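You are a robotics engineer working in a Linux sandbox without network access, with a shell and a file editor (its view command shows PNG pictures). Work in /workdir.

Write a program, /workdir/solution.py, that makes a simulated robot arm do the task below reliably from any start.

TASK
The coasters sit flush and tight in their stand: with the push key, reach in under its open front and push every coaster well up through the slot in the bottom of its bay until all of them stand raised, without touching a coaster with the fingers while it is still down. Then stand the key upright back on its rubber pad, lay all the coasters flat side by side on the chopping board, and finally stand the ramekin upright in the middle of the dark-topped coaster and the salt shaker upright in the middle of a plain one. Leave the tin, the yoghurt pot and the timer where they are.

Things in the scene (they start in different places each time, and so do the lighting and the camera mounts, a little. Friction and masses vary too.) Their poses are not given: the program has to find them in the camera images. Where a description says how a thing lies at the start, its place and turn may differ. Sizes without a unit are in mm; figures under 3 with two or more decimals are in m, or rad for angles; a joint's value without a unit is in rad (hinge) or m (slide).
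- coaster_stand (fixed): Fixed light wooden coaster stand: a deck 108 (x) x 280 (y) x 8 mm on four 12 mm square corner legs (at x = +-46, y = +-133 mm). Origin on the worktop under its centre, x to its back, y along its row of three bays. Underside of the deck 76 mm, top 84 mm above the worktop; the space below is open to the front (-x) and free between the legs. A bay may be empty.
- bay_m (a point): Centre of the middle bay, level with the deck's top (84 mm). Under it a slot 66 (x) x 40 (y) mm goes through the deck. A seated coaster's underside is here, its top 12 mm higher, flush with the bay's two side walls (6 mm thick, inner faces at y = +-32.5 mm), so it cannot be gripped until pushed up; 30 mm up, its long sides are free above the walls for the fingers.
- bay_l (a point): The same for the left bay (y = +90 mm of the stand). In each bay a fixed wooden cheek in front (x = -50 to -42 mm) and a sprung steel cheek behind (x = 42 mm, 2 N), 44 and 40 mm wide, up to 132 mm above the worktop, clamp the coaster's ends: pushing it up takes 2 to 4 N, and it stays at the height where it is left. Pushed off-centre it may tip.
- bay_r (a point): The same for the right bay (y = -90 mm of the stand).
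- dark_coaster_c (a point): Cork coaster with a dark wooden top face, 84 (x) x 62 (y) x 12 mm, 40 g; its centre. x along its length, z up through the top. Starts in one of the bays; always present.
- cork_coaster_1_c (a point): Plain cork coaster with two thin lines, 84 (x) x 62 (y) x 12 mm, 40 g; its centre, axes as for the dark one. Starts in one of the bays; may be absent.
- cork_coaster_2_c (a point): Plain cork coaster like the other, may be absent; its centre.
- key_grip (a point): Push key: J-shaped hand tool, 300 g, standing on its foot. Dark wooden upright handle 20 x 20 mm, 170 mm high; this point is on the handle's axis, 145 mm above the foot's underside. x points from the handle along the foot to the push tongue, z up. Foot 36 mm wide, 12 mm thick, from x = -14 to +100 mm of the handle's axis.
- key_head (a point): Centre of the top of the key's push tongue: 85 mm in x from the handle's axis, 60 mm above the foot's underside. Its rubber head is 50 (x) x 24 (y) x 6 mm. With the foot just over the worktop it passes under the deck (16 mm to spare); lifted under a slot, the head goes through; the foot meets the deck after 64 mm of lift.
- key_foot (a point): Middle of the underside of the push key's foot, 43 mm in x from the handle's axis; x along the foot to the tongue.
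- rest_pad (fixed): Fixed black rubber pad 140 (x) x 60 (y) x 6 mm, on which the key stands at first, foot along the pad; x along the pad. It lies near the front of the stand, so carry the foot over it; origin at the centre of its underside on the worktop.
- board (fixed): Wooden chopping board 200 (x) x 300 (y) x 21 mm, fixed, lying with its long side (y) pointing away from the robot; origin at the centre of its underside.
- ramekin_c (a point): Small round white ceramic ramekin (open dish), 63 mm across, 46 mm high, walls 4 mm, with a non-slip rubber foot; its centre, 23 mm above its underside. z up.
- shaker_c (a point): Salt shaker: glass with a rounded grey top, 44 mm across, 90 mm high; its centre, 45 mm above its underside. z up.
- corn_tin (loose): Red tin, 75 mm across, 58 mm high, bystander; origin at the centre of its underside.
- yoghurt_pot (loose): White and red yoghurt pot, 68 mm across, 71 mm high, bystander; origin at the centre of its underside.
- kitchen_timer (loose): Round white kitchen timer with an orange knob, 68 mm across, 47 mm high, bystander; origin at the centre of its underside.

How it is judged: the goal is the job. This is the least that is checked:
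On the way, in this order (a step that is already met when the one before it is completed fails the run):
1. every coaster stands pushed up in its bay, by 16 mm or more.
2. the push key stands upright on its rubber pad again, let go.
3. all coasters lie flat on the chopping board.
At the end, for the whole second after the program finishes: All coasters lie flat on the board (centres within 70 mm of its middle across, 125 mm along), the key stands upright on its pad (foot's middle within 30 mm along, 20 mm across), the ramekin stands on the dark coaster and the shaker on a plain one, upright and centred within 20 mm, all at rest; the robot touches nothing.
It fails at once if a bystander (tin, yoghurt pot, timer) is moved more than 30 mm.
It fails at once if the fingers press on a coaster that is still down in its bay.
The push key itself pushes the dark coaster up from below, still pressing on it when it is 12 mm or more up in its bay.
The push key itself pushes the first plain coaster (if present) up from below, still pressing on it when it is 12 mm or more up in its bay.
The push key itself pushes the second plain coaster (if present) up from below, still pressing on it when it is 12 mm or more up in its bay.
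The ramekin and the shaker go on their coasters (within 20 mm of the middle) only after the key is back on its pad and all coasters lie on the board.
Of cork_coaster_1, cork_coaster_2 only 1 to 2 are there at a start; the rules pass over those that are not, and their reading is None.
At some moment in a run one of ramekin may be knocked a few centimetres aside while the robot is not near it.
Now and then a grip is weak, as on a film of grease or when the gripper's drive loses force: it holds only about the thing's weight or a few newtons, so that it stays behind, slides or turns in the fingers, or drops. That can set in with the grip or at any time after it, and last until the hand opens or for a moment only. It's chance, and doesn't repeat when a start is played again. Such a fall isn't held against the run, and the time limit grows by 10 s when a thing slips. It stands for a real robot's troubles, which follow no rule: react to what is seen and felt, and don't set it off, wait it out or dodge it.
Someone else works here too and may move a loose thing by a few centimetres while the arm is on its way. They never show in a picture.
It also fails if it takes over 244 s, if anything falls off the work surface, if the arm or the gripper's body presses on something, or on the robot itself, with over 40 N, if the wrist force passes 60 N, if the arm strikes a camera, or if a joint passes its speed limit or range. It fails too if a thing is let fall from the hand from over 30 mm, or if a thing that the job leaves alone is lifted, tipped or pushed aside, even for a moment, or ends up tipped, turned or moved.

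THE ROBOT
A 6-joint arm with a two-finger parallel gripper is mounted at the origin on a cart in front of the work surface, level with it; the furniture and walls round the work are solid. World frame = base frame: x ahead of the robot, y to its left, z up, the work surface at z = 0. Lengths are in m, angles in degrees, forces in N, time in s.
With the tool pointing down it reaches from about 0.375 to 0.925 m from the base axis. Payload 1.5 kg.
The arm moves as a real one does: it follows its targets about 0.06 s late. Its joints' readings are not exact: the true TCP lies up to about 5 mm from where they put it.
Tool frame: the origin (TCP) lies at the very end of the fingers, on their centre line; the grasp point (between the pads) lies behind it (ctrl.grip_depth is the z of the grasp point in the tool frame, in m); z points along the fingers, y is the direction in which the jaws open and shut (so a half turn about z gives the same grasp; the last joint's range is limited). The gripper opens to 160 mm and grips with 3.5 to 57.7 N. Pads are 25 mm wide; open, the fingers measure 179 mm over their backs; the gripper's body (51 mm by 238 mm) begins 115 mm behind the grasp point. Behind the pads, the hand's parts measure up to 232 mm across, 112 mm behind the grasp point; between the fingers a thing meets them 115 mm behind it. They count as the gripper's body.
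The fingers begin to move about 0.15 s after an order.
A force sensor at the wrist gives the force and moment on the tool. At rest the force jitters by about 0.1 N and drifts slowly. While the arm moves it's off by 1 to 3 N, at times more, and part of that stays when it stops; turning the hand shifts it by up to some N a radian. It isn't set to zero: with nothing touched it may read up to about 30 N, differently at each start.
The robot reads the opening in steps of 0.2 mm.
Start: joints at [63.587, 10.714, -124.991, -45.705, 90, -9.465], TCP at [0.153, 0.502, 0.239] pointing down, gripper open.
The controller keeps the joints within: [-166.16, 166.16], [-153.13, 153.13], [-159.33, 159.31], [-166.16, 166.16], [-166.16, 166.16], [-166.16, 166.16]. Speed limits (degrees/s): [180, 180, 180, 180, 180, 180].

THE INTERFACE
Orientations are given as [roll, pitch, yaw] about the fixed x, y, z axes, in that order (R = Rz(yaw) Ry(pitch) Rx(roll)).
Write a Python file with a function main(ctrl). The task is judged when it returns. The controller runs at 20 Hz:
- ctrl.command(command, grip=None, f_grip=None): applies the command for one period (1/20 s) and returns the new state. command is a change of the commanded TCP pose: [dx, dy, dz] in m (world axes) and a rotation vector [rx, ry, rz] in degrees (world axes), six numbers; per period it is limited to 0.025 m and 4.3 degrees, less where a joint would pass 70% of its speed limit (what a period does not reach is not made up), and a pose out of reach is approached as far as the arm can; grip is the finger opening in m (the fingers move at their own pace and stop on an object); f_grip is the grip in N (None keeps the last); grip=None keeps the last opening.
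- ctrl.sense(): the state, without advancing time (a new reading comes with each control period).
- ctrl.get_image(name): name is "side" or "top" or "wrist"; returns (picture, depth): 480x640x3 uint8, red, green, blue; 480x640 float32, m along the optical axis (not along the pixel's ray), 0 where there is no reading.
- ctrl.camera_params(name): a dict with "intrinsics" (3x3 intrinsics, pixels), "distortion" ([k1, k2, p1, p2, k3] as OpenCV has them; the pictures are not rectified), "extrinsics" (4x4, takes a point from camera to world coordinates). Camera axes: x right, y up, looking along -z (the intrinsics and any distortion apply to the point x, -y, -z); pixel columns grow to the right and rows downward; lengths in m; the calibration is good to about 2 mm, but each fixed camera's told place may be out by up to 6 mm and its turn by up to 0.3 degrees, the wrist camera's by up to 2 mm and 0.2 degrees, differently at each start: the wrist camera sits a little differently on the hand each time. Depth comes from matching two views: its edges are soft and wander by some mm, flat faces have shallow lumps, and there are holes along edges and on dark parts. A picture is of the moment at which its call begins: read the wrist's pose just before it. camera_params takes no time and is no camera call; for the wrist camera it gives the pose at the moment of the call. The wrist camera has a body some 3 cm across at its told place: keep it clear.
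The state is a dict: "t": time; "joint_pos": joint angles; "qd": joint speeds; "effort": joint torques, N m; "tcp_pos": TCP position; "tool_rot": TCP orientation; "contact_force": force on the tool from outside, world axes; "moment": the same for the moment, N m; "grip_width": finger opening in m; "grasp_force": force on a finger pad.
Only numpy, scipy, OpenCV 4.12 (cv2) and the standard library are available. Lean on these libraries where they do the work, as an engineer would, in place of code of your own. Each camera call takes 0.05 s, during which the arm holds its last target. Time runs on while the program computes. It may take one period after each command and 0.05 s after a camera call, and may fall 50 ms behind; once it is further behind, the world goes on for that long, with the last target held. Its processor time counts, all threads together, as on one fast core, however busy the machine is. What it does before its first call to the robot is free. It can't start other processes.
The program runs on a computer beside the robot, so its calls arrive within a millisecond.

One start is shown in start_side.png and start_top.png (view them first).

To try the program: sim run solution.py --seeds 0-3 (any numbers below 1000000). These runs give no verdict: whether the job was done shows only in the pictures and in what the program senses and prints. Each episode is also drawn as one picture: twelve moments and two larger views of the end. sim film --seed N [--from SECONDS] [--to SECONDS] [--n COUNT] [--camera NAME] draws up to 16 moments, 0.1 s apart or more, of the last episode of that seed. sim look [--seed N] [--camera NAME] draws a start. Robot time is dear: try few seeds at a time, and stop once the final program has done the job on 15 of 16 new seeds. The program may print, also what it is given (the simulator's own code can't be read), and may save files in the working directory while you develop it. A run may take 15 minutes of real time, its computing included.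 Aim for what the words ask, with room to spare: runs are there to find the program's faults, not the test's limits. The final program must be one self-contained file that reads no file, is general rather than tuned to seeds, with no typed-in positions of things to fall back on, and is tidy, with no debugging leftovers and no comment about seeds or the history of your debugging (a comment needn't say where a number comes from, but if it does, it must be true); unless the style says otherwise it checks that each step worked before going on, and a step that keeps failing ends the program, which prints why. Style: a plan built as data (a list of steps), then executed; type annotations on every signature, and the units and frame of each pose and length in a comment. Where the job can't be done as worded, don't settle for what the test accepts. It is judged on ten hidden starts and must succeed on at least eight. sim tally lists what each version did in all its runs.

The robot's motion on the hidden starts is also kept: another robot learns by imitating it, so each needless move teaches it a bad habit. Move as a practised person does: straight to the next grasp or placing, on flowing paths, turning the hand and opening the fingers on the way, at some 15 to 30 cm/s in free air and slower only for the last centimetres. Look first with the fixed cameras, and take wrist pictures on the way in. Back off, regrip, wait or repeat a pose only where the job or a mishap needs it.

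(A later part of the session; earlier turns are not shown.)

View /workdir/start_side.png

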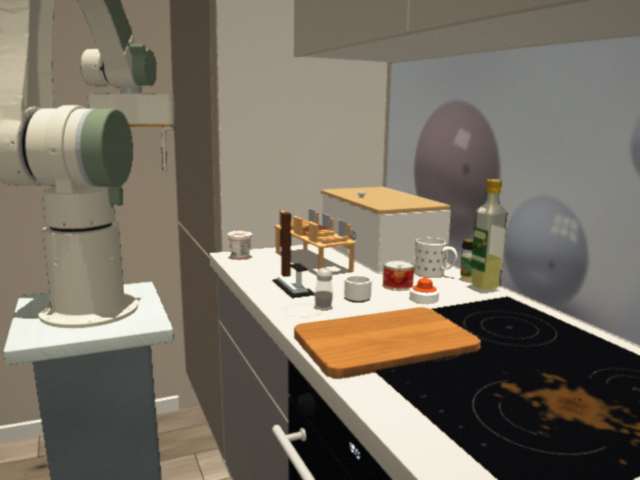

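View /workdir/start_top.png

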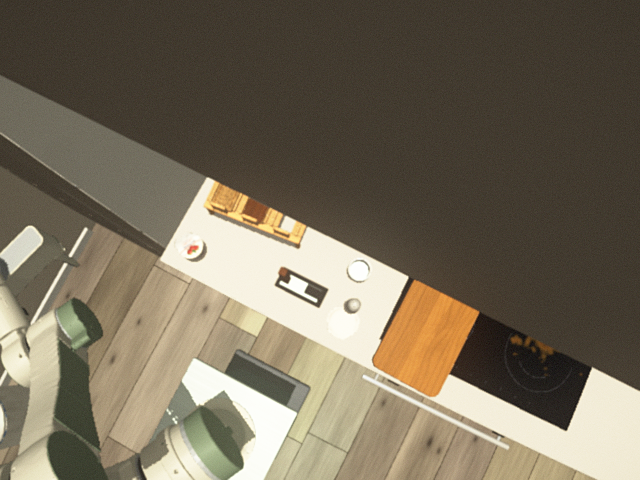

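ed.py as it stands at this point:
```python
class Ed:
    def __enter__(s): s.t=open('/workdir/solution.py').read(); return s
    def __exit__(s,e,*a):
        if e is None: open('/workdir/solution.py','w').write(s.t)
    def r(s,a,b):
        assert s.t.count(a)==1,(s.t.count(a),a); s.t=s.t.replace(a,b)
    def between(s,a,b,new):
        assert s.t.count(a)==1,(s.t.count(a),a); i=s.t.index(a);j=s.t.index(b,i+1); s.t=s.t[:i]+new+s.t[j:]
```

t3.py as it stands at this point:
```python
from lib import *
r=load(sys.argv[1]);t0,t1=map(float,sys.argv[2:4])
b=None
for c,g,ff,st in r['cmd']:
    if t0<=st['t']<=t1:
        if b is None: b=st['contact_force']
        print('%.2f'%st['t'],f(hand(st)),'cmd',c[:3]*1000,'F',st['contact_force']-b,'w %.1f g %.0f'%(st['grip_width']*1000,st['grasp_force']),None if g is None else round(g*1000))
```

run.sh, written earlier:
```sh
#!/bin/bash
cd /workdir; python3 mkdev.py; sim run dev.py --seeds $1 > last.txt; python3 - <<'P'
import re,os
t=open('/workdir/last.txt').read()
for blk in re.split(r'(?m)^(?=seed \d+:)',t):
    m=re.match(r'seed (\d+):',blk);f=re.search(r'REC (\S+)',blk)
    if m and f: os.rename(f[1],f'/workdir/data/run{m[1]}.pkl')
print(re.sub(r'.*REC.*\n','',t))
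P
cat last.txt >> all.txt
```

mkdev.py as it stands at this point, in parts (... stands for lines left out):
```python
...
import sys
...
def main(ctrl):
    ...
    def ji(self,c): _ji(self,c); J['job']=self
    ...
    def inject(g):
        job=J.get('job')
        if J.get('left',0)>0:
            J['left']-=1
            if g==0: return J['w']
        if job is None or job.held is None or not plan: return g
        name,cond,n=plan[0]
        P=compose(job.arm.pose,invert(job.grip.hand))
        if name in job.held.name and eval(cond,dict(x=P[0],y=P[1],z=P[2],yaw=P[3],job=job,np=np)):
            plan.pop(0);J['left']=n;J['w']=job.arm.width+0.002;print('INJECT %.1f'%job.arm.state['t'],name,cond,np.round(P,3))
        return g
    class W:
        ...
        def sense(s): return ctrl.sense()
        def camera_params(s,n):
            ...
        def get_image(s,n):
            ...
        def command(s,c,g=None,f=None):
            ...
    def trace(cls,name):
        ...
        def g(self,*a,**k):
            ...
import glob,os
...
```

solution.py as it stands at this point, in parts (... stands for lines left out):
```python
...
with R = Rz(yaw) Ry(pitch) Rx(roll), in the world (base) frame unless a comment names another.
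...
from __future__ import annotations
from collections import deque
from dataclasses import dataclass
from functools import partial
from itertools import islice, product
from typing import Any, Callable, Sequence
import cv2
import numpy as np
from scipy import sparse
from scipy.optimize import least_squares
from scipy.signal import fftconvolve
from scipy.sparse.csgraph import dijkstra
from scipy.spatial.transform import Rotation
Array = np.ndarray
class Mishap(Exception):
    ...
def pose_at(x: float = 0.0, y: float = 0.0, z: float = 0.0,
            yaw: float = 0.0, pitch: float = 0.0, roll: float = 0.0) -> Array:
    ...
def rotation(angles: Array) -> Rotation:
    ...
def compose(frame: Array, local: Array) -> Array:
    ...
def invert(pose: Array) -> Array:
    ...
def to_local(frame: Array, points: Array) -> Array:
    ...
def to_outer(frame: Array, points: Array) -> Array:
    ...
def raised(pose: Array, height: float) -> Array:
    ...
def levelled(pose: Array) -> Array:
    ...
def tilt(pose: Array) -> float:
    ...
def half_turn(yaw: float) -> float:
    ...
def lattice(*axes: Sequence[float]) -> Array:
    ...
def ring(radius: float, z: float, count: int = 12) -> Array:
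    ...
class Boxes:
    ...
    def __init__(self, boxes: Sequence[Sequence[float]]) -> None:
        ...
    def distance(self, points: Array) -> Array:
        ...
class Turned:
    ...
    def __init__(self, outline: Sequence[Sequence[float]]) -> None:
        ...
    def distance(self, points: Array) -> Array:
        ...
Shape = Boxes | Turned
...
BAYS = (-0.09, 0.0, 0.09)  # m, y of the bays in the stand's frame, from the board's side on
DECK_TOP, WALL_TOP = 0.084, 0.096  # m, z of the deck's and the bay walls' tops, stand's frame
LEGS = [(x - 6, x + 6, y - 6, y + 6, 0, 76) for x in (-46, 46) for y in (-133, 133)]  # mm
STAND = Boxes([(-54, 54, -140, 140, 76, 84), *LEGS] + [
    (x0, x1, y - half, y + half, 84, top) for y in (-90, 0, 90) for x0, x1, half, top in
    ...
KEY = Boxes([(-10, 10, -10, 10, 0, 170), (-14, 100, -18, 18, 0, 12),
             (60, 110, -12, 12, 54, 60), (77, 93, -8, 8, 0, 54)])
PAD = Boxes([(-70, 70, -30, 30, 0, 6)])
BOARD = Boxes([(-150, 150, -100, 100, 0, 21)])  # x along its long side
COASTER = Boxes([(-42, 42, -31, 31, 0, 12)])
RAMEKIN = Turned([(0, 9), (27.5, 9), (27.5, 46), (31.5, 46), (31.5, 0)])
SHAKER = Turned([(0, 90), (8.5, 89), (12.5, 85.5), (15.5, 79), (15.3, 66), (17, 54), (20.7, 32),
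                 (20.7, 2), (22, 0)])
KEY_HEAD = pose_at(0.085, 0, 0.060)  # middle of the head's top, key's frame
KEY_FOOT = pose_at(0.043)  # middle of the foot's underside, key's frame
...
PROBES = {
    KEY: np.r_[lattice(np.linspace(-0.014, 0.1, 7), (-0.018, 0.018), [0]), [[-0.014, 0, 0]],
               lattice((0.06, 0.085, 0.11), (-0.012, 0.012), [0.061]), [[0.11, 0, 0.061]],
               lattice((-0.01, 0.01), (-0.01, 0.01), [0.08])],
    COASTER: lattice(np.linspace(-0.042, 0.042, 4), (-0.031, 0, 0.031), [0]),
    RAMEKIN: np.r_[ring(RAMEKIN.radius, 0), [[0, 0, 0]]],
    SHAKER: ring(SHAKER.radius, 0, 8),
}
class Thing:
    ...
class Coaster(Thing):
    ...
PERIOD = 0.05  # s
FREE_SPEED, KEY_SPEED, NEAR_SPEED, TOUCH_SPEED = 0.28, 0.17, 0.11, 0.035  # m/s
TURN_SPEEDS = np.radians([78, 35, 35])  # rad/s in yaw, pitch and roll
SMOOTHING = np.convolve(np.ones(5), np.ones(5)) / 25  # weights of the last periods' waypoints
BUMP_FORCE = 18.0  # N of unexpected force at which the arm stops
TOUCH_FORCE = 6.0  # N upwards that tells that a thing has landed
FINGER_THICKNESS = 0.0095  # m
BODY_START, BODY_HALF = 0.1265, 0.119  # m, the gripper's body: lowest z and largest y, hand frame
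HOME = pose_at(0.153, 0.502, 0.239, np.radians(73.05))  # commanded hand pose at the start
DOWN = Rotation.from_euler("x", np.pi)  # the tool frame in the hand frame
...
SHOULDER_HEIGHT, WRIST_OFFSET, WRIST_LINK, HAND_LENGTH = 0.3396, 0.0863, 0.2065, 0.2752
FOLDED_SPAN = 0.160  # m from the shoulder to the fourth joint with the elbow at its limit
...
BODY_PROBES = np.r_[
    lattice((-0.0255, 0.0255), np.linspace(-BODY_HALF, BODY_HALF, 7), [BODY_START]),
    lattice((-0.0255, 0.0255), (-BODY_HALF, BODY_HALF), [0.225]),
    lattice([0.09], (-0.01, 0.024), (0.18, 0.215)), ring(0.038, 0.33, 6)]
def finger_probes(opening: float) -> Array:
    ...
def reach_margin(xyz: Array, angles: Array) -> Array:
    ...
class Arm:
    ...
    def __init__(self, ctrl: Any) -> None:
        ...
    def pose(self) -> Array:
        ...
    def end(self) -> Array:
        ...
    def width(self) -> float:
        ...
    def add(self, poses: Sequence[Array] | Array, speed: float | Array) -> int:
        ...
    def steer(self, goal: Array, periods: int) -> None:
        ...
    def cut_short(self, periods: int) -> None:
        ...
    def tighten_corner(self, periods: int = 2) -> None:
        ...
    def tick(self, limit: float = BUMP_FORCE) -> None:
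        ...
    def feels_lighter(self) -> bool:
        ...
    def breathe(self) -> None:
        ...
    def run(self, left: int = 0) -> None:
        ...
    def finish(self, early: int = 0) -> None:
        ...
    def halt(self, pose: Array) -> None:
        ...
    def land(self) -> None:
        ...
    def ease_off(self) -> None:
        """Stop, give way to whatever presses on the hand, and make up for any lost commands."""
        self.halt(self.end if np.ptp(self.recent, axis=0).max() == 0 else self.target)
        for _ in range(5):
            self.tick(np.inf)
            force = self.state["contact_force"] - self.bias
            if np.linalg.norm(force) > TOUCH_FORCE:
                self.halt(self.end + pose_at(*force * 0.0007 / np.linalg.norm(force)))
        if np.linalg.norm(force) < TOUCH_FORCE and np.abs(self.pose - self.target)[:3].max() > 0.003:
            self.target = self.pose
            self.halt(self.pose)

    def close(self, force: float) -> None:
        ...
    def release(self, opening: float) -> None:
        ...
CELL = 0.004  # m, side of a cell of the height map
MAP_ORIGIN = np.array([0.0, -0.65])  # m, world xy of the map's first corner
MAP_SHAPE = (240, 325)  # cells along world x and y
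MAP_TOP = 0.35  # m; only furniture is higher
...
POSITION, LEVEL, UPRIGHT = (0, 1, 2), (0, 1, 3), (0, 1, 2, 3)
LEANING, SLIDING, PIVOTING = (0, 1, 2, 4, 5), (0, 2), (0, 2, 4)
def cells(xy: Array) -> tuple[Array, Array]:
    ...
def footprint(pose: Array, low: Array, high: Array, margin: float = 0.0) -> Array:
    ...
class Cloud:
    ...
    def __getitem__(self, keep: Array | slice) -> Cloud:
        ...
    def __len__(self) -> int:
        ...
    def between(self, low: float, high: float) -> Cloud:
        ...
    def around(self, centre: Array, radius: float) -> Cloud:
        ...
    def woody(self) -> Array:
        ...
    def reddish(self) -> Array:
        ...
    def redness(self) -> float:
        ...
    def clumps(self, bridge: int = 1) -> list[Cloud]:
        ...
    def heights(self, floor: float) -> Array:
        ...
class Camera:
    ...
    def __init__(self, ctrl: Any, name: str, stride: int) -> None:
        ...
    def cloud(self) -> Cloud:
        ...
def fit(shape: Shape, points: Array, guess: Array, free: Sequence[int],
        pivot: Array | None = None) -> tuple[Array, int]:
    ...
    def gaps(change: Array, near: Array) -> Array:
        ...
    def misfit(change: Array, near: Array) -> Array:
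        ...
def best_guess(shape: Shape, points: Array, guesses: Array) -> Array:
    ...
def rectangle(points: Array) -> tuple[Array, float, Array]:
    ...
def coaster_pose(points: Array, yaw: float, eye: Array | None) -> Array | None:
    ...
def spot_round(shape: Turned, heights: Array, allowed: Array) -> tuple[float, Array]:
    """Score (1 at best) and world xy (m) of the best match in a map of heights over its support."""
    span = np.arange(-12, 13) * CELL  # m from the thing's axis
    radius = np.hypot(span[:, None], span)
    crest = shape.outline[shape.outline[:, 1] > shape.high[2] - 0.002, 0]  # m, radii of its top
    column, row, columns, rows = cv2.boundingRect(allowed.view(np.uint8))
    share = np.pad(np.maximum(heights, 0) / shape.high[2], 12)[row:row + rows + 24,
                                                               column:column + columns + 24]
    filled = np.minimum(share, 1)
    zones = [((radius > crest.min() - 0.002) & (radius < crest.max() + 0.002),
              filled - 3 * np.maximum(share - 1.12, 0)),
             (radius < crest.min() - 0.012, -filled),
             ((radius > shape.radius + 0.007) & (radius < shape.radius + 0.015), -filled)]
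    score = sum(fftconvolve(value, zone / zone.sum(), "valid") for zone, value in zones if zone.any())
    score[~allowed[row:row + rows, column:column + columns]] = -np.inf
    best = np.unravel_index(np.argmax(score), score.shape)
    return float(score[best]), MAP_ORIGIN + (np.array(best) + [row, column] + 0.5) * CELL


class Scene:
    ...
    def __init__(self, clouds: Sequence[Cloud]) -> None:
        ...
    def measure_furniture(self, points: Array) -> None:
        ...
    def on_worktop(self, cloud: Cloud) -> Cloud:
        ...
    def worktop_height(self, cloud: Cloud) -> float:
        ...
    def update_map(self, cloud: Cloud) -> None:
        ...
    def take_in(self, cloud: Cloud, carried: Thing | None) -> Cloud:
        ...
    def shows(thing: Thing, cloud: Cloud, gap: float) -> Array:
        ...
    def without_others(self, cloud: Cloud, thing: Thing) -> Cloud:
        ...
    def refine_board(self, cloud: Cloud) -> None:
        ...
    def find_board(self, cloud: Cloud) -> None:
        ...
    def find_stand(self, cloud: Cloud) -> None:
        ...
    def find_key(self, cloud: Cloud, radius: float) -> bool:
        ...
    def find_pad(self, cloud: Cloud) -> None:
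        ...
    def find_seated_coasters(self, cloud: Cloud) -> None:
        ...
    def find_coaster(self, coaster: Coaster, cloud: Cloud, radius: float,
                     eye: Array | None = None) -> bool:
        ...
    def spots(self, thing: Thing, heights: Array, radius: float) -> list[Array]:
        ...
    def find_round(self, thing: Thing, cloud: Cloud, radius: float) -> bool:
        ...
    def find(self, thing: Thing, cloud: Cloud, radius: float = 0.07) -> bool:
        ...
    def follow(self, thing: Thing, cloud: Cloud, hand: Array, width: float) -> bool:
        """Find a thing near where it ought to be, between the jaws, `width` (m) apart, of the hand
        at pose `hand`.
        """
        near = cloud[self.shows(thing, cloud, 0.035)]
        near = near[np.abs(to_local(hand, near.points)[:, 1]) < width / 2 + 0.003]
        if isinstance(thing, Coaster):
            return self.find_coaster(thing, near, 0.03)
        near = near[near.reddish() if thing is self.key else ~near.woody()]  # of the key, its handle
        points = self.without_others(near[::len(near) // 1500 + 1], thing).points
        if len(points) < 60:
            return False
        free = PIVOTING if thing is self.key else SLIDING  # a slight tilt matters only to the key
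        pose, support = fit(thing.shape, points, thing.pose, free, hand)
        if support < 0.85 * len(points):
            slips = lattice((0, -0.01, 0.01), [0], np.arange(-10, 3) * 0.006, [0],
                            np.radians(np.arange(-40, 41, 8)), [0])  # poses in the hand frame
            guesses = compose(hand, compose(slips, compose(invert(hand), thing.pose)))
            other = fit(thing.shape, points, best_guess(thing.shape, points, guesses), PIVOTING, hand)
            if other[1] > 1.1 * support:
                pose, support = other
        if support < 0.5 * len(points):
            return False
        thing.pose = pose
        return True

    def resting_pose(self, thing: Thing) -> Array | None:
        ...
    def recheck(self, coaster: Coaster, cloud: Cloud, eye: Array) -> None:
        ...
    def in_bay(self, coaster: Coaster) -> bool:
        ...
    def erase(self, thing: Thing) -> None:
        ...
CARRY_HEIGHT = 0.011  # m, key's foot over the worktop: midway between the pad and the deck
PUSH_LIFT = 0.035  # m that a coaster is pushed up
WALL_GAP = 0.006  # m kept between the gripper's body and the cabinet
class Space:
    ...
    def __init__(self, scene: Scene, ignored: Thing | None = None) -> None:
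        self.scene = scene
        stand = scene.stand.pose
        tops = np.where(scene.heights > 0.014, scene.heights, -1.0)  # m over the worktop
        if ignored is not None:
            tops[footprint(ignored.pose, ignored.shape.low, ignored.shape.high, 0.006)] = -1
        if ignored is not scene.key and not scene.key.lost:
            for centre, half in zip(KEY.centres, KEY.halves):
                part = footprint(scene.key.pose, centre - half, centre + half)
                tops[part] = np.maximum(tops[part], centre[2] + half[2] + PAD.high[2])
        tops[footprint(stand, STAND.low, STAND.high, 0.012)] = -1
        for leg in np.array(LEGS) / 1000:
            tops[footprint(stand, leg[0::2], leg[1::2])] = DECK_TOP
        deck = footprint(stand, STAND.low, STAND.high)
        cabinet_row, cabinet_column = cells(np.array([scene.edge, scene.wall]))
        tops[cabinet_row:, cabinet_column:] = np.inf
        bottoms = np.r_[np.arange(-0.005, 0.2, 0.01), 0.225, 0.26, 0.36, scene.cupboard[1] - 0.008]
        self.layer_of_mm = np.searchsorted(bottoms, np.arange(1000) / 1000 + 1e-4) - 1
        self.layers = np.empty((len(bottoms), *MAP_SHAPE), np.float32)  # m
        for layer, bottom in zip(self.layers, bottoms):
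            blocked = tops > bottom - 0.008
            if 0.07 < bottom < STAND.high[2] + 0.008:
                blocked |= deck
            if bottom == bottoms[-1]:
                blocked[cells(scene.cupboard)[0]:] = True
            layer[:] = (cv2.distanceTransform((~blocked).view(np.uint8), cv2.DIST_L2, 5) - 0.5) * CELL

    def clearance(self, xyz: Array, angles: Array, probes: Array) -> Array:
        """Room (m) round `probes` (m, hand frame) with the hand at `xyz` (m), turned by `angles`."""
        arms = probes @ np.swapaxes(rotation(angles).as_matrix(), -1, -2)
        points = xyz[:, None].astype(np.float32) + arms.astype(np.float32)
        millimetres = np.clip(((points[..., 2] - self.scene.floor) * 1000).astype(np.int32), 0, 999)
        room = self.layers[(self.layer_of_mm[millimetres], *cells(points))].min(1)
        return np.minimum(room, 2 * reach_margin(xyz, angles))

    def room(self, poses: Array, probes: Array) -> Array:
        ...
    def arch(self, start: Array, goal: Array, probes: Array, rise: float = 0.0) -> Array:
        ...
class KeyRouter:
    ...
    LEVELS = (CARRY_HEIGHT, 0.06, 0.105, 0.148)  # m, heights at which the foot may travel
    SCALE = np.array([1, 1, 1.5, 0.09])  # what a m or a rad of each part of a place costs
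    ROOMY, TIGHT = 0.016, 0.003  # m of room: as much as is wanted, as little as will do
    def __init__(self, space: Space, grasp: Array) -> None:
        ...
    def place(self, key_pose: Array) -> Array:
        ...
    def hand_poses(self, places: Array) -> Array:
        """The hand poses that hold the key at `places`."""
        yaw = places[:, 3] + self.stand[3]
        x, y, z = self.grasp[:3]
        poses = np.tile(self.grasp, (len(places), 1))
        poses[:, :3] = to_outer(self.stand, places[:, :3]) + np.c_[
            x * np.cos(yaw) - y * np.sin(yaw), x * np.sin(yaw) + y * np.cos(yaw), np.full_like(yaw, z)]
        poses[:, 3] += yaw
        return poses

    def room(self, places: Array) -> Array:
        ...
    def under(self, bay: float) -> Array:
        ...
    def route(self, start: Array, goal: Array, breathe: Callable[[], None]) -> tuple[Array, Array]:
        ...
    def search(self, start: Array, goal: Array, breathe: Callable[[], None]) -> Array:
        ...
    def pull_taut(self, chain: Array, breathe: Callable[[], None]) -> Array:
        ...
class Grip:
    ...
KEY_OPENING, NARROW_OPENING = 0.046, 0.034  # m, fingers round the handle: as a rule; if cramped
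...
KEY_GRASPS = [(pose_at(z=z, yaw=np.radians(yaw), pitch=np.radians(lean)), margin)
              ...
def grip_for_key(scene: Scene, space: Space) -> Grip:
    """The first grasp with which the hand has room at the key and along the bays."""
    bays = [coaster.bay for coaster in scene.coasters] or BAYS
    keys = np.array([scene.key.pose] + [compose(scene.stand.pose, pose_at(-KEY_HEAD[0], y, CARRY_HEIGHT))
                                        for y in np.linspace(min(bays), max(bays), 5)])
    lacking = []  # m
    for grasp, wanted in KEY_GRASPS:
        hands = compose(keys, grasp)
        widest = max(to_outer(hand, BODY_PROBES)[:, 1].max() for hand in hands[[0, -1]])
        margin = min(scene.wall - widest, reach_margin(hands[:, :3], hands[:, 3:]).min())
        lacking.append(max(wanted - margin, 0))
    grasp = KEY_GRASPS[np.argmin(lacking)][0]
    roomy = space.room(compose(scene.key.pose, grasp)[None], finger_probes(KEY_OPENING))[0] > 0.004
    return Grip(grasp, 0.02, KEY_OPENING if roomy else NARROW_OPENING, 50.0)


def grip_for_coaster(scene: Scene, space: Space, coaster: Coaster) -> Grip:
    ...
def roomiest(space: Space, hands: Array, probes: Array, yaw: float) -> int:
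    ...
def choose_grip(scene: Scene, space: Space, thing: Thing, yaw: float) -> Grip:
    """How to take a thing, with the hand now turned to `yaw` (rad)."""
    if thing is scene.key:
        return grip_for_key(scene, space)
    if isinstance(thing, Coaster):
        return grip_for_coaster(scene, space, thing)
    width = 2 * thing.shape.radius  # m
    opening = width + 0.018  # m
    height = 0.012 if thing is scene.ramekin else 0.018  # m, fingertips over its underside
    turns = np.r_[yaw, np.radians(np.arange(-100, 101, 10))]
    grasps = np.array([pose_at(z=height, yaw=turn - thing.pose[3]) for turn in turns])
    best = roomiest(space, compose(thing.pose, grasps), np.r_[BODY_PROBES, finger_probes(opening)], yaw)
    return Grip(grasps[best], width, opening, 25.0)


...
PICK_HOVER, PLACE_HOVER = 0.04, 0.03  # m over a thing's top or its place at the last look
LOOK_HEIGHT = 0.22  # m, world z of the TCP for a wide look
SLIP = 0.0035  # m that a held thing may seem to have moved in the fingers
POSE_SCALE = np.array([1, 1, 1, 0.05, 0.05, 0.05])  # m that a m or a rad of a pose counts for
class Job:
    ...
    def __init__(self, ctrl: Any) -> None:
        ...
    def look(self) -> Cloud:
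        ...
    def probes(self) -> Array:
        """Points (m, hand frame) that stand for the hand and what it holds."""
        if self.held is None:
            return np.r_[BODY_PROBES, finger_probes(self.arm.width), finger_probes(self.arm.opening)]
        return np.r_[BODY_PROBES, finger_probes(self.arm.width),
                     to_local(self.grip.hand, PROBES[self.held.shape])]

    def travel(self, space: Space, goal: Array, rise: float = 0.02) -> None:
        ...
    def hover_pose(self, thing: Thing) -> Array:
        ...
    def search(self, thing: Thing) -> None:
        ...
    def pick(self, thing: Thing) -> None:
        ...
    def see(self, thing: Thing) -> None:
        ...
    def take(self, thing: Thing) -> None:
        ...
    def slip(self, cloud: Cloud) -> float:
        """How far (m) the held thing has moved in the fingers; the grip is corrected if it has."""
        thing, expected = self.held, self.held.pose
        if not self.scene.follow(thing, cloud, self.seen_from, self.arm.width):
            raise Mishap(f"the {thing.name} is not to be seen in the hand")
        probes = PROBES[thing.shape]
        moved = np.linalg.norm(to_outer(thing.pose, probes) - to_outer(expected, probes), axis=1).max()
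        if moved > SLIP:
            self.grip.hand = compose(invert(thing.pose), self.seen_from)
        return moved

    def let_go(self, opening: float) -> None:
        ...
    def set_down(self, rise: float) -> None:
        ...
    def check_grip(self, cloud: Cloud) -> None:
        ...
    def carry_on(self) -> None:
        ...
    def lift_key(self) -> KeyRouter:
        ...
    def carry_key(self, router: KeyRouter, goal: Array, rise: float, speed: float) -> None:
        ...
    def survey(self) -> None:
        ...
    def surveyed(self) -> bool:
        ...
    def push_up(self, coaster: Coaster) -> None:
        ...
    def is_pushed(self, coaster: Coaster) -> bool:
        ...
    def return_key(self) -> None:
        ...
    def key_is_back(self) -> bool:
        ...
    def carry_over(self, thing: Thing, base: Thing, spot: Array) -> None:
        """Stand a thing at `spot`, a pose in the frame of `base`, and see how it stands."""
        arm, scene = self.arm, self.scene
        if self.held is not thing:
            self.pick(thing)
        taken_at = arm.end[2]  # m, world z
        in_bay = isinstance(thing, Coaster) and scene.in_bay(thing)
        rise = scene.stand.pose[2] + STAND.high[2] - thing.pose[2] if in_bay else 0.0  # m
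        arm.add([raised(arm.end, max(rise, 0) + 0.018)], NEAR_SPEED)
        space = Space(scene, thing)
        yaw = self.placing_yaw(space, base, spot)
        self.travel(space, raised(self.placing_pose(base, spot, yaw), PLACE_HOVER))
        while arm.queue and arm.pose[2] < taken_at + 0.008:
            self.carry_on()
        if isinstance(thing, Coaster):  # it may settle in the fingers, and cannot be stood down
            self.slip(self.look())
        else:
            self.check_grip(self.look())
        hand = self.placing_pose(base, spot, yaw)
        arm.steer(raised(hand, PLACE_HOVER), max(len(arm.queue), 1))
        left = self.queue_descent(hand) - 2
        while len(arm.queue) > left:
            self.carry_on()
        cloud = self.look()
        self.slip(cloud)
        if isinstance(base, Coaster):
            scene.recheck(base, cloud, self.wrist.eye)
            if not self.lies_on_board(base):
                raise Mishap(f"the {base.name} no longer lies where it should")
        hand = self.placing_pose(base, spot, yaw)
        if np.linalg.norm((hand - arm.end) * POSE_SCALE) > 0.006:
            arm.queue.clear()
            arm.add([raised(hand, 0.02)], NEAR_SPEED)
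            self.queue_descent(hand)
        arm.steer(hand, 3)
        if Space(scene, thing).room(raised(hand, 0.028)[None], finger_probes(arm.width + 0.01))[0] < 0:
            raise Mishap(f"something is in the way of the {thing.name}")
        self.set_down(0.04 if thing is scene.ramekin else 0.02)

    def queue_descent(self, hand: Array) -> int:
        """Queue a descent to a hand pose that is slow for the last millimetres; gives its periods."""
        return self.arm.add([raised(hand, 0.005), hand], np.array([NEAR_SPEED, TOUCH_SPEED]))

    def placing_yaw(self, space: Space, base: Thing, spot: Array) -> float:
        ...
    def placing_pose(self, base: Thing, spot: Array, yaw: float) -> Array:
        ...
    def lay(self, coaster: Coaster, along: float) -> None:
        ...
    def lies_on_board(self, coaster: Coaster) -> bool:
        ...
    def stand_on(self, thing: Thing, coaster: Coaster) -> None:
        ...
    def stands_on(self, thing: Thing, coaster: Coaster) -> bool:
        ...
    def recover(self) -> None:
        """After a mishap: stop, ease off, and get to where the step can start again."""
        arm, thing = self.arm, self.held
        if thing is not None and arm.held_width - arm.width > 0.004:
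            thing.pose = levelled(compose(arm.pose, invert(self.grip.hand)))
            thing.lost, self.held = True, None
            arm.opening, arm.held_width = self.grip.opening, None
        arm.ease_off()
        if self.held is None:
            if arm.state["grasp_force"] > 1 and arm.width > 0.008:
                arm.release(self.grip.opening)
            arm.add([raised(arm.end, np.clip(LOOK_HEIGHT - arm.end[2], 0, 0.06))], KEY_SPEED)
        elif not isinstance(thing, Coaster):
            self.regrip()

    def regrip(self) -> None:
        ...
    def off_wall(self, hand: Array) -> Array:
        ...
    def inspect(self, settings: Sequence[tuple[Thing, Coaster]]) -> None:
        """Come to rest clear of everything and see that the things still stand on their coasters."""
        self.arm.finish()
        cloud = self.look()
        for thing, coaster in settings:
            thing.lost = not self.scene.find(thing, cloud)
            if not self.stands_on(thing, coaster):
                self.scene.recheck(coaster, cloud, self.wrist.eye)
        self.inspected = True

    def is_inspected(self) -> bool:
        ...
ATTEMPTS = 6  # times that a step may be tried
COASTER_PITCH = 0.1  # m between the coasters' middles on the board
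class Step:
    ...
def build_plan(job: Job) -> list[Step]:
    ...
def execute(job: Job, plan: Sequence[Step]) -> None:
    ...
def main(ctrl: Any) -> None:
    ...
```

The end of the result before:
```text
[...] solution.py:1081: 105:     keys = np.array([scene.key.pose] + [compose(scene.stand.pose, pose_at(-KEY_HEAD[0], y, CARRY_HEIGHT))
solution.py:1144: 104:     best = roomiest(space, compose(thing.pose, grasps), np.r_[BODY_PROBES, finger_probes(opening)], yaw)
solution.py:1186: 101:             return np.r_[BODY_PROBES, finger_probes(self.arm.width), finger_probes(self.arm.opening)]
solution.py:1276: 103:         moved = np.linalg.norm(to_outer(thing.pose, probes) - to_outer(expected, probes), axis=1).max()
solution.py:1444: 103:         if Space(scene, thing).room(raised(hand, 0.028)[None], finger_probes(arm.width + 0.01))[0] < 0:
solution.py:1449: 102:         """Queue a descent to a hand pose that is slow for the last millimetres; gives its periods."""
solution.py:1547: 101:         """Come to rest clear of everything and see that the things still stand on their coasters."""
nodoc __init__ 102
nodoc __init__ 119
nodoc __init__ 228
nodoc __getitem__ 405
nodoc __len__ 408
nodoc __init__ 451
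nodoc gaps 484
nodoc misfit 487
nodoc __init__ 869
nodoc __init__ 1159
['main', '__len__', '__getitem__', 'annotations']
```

```bash
cd /workdir && python3 - <<'E'
import sys;sys.path.insert(0,'/workdir')
from ed import Ed
with Ed() as e:
    e.r('''        if np.linalg.norm(force) < TOUCH_FORCE and np.abs(self.pose - self.target)[:3].max() > 0.003:
''','''        behind = np.abs(self.pose - self.target)[:3].max()  # m
        if np.linalg.norm(force) < TOUCH_FORCE and behind > 0.003:
''')
    e.r('''    score = sum(fftconvolve(value, zone / zone.sum(), "valid") for zone, value in zones if zone.any())
''','''    score = sum(fftconvolve(value, zone / zone.sum(), "valid")
                for zone, value in zones if zone.any())
''')
    e.r("  # of the key, its handle","  # the key's handle")
    e.r('''            other = fit(thing.shape, points, best_guess(thing.shape, points, guesses), PIVOTING, hand)
''','''            guess = best_guess(thing.shape, points, guesses)
            other = fit(thing.shape, points, guess, PIVOTING, hand)
''')
    e.r('''            layer[:] = (cv2.distanceTransform((~blocked).view(np.uint8), cv2.DIST_L2, 5) - 0.5) * CELL
''','''            steps = cv2.distanceTransform((~blocked).view(np.uint8), cv2.DIST_L2, 5)  # cells
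            layer[:] = (steps - 0.5) * CELL
''')
    e.r('''"""Room (m) round `probes` (m, hand frame) with the hand at `xyz` (m), turned by `angles`."""''',
        '''"""Room (m) round `probes` (m, hand frame), the hand at `xyz` (m) and `angles` (rad)."""''')
    e.r('''        poses[:, :3] = to_outer(self.stand, places[:, :3]) + np.c_[
            x * np.cos(yaw) - y * np.sin(yaw), x * np.sin(yaw) + y * np.cos(yaw), np.full_like(yaw, z)]
''','''        cos, sin = np.cos(yaw), np.sin(yaw)
        poses[:, :3] = to_outer(self.stand, places[:, :3]) + np.c_[
            x * cos - y * sin, x * sin + y * cos, np.full_like(yaw, z)]
''')
    e.between("    keys = np.array([scene.key.pose] + [compose(","    lacking = []",'''    row = [compose(scene.stand.pose, pose_at(-KEY_HEAD[0], y, CARRY_HEIGHT))
           for y in np.linspace(min(bays), max(bays), 5)]
    keys = np.array([scene.key.pose, *row])  # poses that the key will take
''')
    e.r('''    best = roomiest(space, compose(thing.pose, grasps), np.r_[BODY_PROBES, finger_probes(opening)], yaw)
''','''    probes = np.r_[BODY_PROBES, finger_probes(opening)]
    best = roomiest(space, compose(thing.pose, grasps), probes, yaw)
''')
    e.r('''        if self.held is None:
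            return np.r_[BODY_PROBES, finger_probes(self.arm.width), finger_probes(self.arm.opening)]
        return np.r_[BODY_PROBES, finger_probes(self.arm.width),
                     to_local(self.grip.hand, PROBES[self.held.shape])]
''','''        hand = np.r_[BODY_PROBES, finger_probes(self.arm.width)]
        if self.held is None:
            return np.r_[hand, finger_probes(self.arm.opening)]
        return np.r_[hand, to_local(self.grip.hand, PROBES[self.held.shape])]
''')
    e.between('''        """How far (m) the held thing has moved in the fingers; the grip''',"        if moved > SLIP:",'''        """How far (m) the held thing is seen to have moved in the fingers; if it has, the grip is
        corrected.
        """
        thing, probes = self.held, PROBES[self.held.shape]
        expected = to_outer(thing.pose, probes)  # m, world frame
        self.scene.follow(thing, cloud, self.seen_from, self.arm.width)
        moved = np.linalg.norm(to_outer(thing.pose, probes) - expected, axis=1).max()
''')
    e.r('''        if Space(scene, thing).room(raised(hand, 0.028)[None], finger_probes(arm.width + 0.01))[0] < 0:
''','''        fingers = finger_probes(arm.width + 0.01)
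        if Space(scene, thing).room(raised(hand, 0.028)[None], fingers)[0] < 0:
''')
    e.r('''"""Queue a descent to a hand pose that is slow for the last millimetres; gives its periods."""''',
        '''"""Queue a descent to a hand pose, slow for the last millimetres; gives its periods."""''')
    e.r('''"""Come to rest clear of everything and see that the things still stand on their coasters."""''',
        '''"""Come to rest clear of everything and see that the things stand on their coasters."""''')
s=open('mkdev.py').read()
s=s.replace("""        if job is None or job.held""","""        if job is not None and plan and plan[0][0]=='unlay' and job.scene.ramekin in job.origins and job.held is None:
            plan.pop(0);d=[c for c in job.scene.coasters if c.dark][0];d.pose=d.pose+pose_at(0,0,0.006);print('INJECT unlay')
        if job is None or job.held""")
open('mkdev.py','w').write(s)
E
awk 'length>100{print FILENAME":"FNR": "length}' solution.py
FAULTS="[[('coaster','z>0.135',6),('unlay','0',0)],[('shaker','z>0.003',8),('ramekin','z>0.002',8)],[('key','job.scene.coasters[0].pushed and z<0.012 and yaw<-0.3',5),('coaster','0<y<0.05 and z>0.14',6)],[('key','yaw>-1.3',30),('coaster','y<-0.22',6)]]" ./run.sh 10,11,12,13
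```

```text
seed 10: ran (44.44 s, 0.94 s of it while the program computed)
  peaks (forces smoothed over 0.04 s; joint_speed as a share of its limit): {'wrist_N': 10.27, 'joint_speed': 0.44}
  printed:
       0.0 s  survey the stand on the way to the key
       2.6 s  push up the dark coaster
    INJECT 5.8 key yaw>-1.3 [ 4.470e-01  1.840e-01  9.000e-03 -1.269e+00  1.000e-03  0.000e+00]
       6.1 s  mishap: the grip on the key has gone slack
       7.8 s  push up the dark coaster
       9.6 s  push up the plain coaster from bay 1
      11.9 s  stand the key on its pad
      15.4 s  lay the plain coaster from bay 1 on the board
    INJECT 19.4 coaster y<-0.22 [ 0.552 -0.23   0.095 -0.082 -0.001  0.002]
      20.0 s  mishap: the thing left the fingers
      20.2 s  lay the plain coaster from bay 1 on the board
      25.1 s  lay the dark coaster on the board
      32.1 s  stand the shaker on the plain coaster from bay 1
      37.0 s  stand the ramekin on the dark coaster
      41.9 s  inspect the result
      42.6 s  done
seed 11: ran (52.85 s, 1.05 s of it while the program computed)
  peaks (forces smoothed over 0.04 s; joint_speed as a share of its limit): {'wrist_N': 17.9, 'joint_speed': 0.44}; upsets: ['ramekin knocked at 26.2 s']
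  printed:
       0.0 s  survey the stand on the way to the key
       2.6 s  push up the plain coaster from bay 3
       6.8 s  push up the plain coaster from bay 2
       9.1 s  push up the dark coaster
      11.3 s  stand the key on its pad
    INJECT 12.7 key job.scene.coasters[0].pushed and z<0.012 and yaw<-0.3 [ 0.442  0.029  0.009 -0.318 -0.001  0.001]
      13.1 s  mishap: the grip on the key has gone slack
      14.4 s  stand the key on its pad
      16.3 s  lay the dark coaster on the board
    INJECT 19.2 coaster 0<y<0.05 and z>0.14 [ 0.595  0.002  0.14   0.101  0.012 -0.003]
      19.8 s  mishap: the thing left the fingers
      20.0 s  lay the dark coaster on the board
      25.8 s  lay the plain coaster from bay 2 on the board
      32.3 s  lay the plain coaster from bay 3 on the board
      39.7 s  stand the shaker on the plain coaster from bay 2
      44.9 s  stand the ramekin on the dark coaster
      50.1 s  inspect the result
      50.9 s  done
seed 12: ran (58.57 s, 1.02 s of it while the program computed)
  peaks (forces smoothed over 0.04 s; joint_speed as a share of its limit): {'wrist_N': 6.99, 'joint_speed': 0.4}; upsets: ['ramekin knocked at 9.8 s']
  printed:
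       0.0 s  survey the stand on the way to the key
       2.8 s  push up the plain coaster from bay 3
       8.5 s  push up the plain coaster from bay 2
      10.8 s  push up the dark coaster
      13.0 s  stand the key on its pad
      16.8 s  lay the dark coaster on the board
      22.3 s  lay the plain coaster from bay 2 on the board
      29.2 s  lay the plain coaster from bay 3 on the board
      36.9 s  stand the shaker on the plain coaster from bay 2
    INJECT 39.5 shaker z>0.003 [ 0.432 -0.15   0.003 -0.     0.     0.   ]
      39.8 s  mishap: the grip on the shaker has gone slack
      40.2 s  mishap: the thing left the fingers
      40.5 s  stand the shaker on the plain coaster from bay 2
      46.1 s  stand the ramekin on the dark coaster
    INJECT 48.9 ramekin z>0.002 [ 0.676 -0.154  0.004  0.     0.003  0.002]
      49.2 s  mishap: the grip on the ramekin has gone slack
      49.6 s  mishap: the thing left the fingers
      49.9 s  stand the ramekin on the dark coaster
      55.8 s  inspect the result
      56.6 s  done
seed 13: ran (63.27 s, 1.22 s of it while the program computed)
  peaks (forces smoothed over 0.04 s; joint_speed as a share of its limit): {'wrist_N': 7.2, 'joint_speed': 0.54}; upsets: ['ramekin was moved 32 mm at 3.5 s']
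  printed:
       0.0 s  survey the stand on the way to the key
       2.7 s  push up the plain coaster from bay 3
       7.4 s  push up the plain coaster from bay 2
       9.6 s  push up the dark coaster
      11.9 s  stand the key on its pad
      15.3 s  lay the dark coaster on the board
    INJECT 18.0 coaster z>0.135 [ 0.579  0.057  0.139 -0.052 -0.004 -0.004]
      18.6 s  mishap: the thing left the fingers
      18.9 s  lay the dark coaster on the board
      24.3 s  lay the plain coaster from bay 2 on the board
      31.1 s  lay the plain coaster from bay 3 on the board
      38.6 s  stand the shaker on the plain coaster from bay 2
      43.4 s  stand the ramekin on the dark coaster
    INJECT unlay
      48.2 s  lay the dark coaster on the board
      56.0 s  stand the ramekin on the dark coaster
      60.4 s  inspect the result
      61.1 s  done
seed 10 drawn, picture: /workdir/pics/film_76_10.png
seed 11 drawn, picture: /workdir/pics/film_76_11.png
seed 12 drawn, picture: /workdir/pics/film_76_12.png
seed 13 drawn, picture: /workdir/pics/film_76_13.png
4 run
```

View /workdir/pics/film_76_11.png

```bash
cd /workdir && python3 rep.py 12 38 46 | cut -c1-150;  python3 t3.py 12 39.3 40.6; python3 rep.py 11 17 26 | cut -c1-150
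```

View /workdir/m2.png

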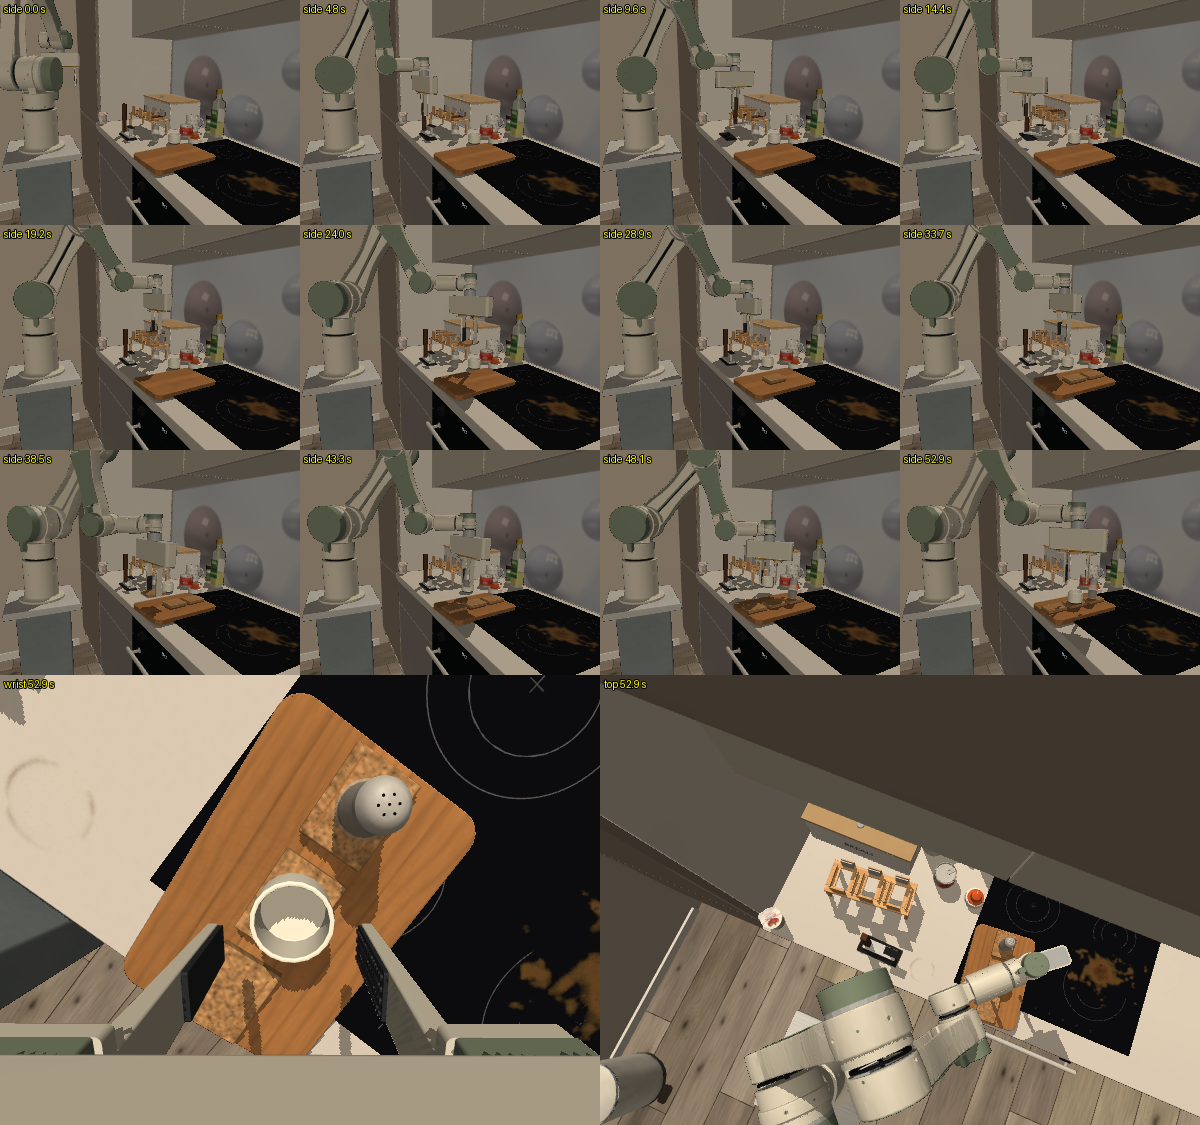

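```text
 38.17 find    pic24  shaker                   [ 431.8 -150.3    0.8    0.     0.     0. ] d [ 1.8 -2.3 -1.   0.   0.   0. ] True 19ms
 39.72 follow  pic25  shaker                   [ 430.9 -152.2   14.     0.1    0.2    0.2] d [ 0.2 -0.   0.7  0.   0.   0. ] True 12ms
 39.72 slip    pic25  None                     None d None 0.7 13ms
 40.12 follow  pic26  shaker                   [ 434.9 -184.5    1.3   -0.1    0.1    0.1] d [ -4.6   0.2 -36.5   0.    0.    0. ] True 19ms
 40.12 slip    pic26  None                     None d None 36.7 20ms
 41.67 find    pic27  shaker                   [ 434.9 -184.4    0.5    0.     0.     0. ] d [ 0.3 -0.7  0.   0.   0.   0. ] True 20ms
 42.42 find    pic28  shaker                   [ 434.6 -184.6    0.6    0.     0.     0. ] d [-0.3 -0.2  0.1  0.   0.   0. ] True 17ms
 43.98 follow  pic29  shaker                   [ 432.5 -184.4   14.7   -0.     0.3    0.2] d [-0.4 -0.   0.8 -0.   0.   0. ] True 13ms
 43.98 slip    pic29  None                     None d None 0.9 13ms
 45.08 follow  pic30  shaker                   [ 592.6 -337.2   73.    -0.     0.1    0.1] d [-0.3 -0.   0.7  0.   0.   0. ] True 13ms
 45.08 slip    pic30  None                     None d None 0.8 13ms
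 45.08 find_coaster pic30  plain coaster from bay 2 [ 605.3 -347.4   21.5   -3.8    0.3    0.3] d [ 0.1  1.   0.1 -1.5  0.4 -0.1] True 6ms
39.32 [ 432.9 -150.5   18.7   -2.4   -0.1   -0.1] cmd [0.  0.  0.2] F [0. 0. 0.] w 41.7 g 25 0
39.37 [ 432.9 -150.6   19.    -2.5   -0.1   -0.1] cmd [0.  0.  0.7] F [-0.4  0.4 -0.7] w 41.7 g 25 0
39.42 [ 432.7 -150.7   19.6   -2.5   -0.1   -0.1] cmd [0.  0.  1.4] F [-0.2  0.5 -0.3] w 41.7 g 25 0
39.47 [ 432.2 -150.4   20.5   -2.5   -0.    -0. ] cmd [ 0.1 -0.3  2.6] F [-0.4  0.1 -0.6] w 41.7 g 25 0
39.52 [ 431.5 -150.1   22.4   -2.4    0.1    0. ] cmd [ 0.2 -1.   4. ] F [-0.4  1.6 -1.6] w 41.7 g 25 0
39.57 [ 431.2 -150.6   25.8   -2.4    0.2    0.1] cmd [ 0.5 -2.4  5.1] F [-1.5  1.2 -2.4] w 41.7 g 25 44
39.62 [ 431.3 -152.3   30.8   -2.4    0.2    0.1] cmd [ 1.  -4.2  5.8] F [ 0.   1.2 -0.6] w 41.7 g 25 44
39.72 [ 435.6 -159.9   42.2   -2.4   -0.4   -0.2] cmd [ 1.7 -6.6  6.1] F [ 1.3 -1.4  6.6] w 43.1 g 0 44
39.77 [ 433.7 -161.1   42.7   -2.3    0.2    0.3] cmd [ 2.4 -8.9  5.7] F [-0.9  3.7 -2.5] w 43.5 g 0 44
39.82 [ 434.4 -168.7   47.4   -2.3    0.4    0.4] cmd [  3.3 -10.7   4.9] F [0.6 3.1 0.1] w 43.5 g 0 44
39.87 [ 439.4 -180.7   54.5   -2.5    0.     0. ] cmd [ 0. -0.  0.] F [ 0.7 -0.2 -0.9] w 43.8 g 0 44
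39.92 [ 445.  -189.8   60.7   -2.7   -0.8   -0.7] cmd [0. 0. 0.] F [ 2.2 -6.   5. ] w 43.8 g 0 44
39.97 [ 444.6 -187.4   59.4   -2.6   -0.7   -0.3] cmd [ 0.2 -0.5  0.4] F [0.5 2.3 1.4] w 43.8 g 0 44
40.02 [ 440.8 -184.7   56.1   -2.5   -0.1    0. ] cmd [0. 0. 0.] F [-1.2  2.5 -2.7] w 43.8 g 0 0
40.07 [ 440.1 -184.8   55.3   -2.6    0.1    0. ] cmd [0. 0. 0.] F [-0.7  0.1  0.5] w 43.8 g 0 0
40.17 [ 439.6 -184.2   54.4   -2.5    0.2    0.1] cmd [-0.  0.  0.] F [-1.3  0.1  0.5] w 39.2 g 0 0
40.22 [ 439.9 -184.    54.4   -2.5    0.1    0.1] cmd [-0.1  0.   0. ] F [-0.4  1.2  0.9] w 33.5 g 25 0
40.27 [ 439.8 -184.    54.4   -2.5    0.2    0.1] cmd [0. 0. 0.] F [-0.9  0.5  0.9] w 33.3 g 25 62
40.32 [ 439.8 -184.    54.4   -2.5    0.2    0.1] cmd [0. 0. 0.] F [-0.7  0.6  1.1] w 33.3 g 25 62
40.37 [ 440.1 -184.    54.5   -2.5    0.1    0.1] cmd [0. 0. 0.] F [-1.   0.5  2.8] w 33.3 g 24 62
40.42 [ 440.5 -184.2   54.7   -2.5    0.1    0. ] cmd [0. 0. 0.] F [-0.5  0.4  0.8] w 37.8 g 0 62
40.47 [ 440.3 -184.2   54.5   -2.5    0.1    0.1] cmd [0. 0. 0.] F [-1.   0.1  0.1] w 45.8 g 0 62
40.52 [ 440.6 -184.3   54.7   -2.5    0.1    0. ] cmd [0.  0.  0.3] F [-0.5  0.1  0.7] w 54.9 g 0 62
40.57 [ 440.6 -184.3   54.8   -2.5    0.1    0. ] cmd [0. 0. 1.] F [-0.2  0.5  0.3] w 59.5 g 0 62
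 17.87 find_coaster pic14  dark coaster             [598.8   4.7 117.4   5.7   0.3  -0.3] d [ 0.5 -0.7  0.5 -0.4  0.3 -0. ] True 12ms
 17.87 find    pic14  dark coaster             [598.8   4.7 117.4   5.7   0.3  -0.3] d [ 0.5 -0.7  0.5 -0.4  0.3 -0. ] True 13ms
 19.07 find_coaster pic15  dark coaster             [598.1   5.1 127.6   5.9  -0.5  -0.4] d [-0.5 -0.1  0.   0.2 -0.8 -0.2] True 8ms
 19.07 follow  pic15  dark coaster             [598.1   5.1 127.6   5.9  -0.5  -0.4] d [-0.5 -0.1  0.   0.2 -0.8 -0.2] True 9ms
 19.07 slip    pic15  None                     None d None 0.9 9ms
 20.92 find_coaster pic16  dark coaster             [ 590.6 -114.1   -1.9   30.     0.    -0.1] d [  31.4   22.7 -140.6   24.5    0.    -0.1] True 12m
 20.92 find    pic16  dark coaster             [ 590.6 -114.1   -1.9   30.     0.    -0.1] d [  31.4   22.7 -140.6   24.5    0.    -0.1] True 13ms
 22.03 find_coaster pic17  dark coaster             [ 590.6 -114.3   -1.5   29.5   -0.1    0. ] d [ 0.  -0.2  0.4 -0.5 -0.1  0.1] True 9ms
 22.03 find    pic17  dark coaster             [ 590.6 -114.3   -1.5   29.5   -0.1    0. ] d [ 0.  -0.2  0.4 -0.5 -0.1  0.1] True 9ms
 23.23 find_coaster pic18  dark coaster             [ 585.4 -116.4    9.2   29.4    0.7    0.3] d [-0.3 -1.   0.1 -0.  -0.1 -0. ] True 7ms
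 23.23 follow  pic18  dark coaster             [ 585.4 -116.4    9.2   29.4    0.7    0.3] d [-0.3 -1.   0.1 -0.  -0.1 -0. ] True 7ms
 23.23 slip    pic18  None                     None d None 1.0 8ms
 24.83 find_coaster pic19  dark coaster             [ 497.9 -366.8   61.     6.4   -2.5   -0.2] d [ 1.4 -0.1 -3.3  0.1 -2.5 -0.1] True 5ms
 24.83 follow  pic19  dark coaster             [ 497.9 -366.8   61.     6.4   -2.5   -0.2] d [ 1.4 -0.1 -3.3  0.1 -2.5 -0.1] True 8ms
 24.83 slip    pic19  None                     None d None 5.4 8ms
 25.78 find_coaster pic20  dark coaster             [ 492.7 -377.2   19.3    5.8   -0.    -0. ] d [-0.8  0.1 -0.5  0.4  0.1  0.1] True 9ms
 25.78 find    pic20  dark coaster             [ 492.7 -377.2   19.3    5.8   -0.    -0. ] d [-0.8  0.1 -0.5  0.4  0.1  0.1] True 10ms
```

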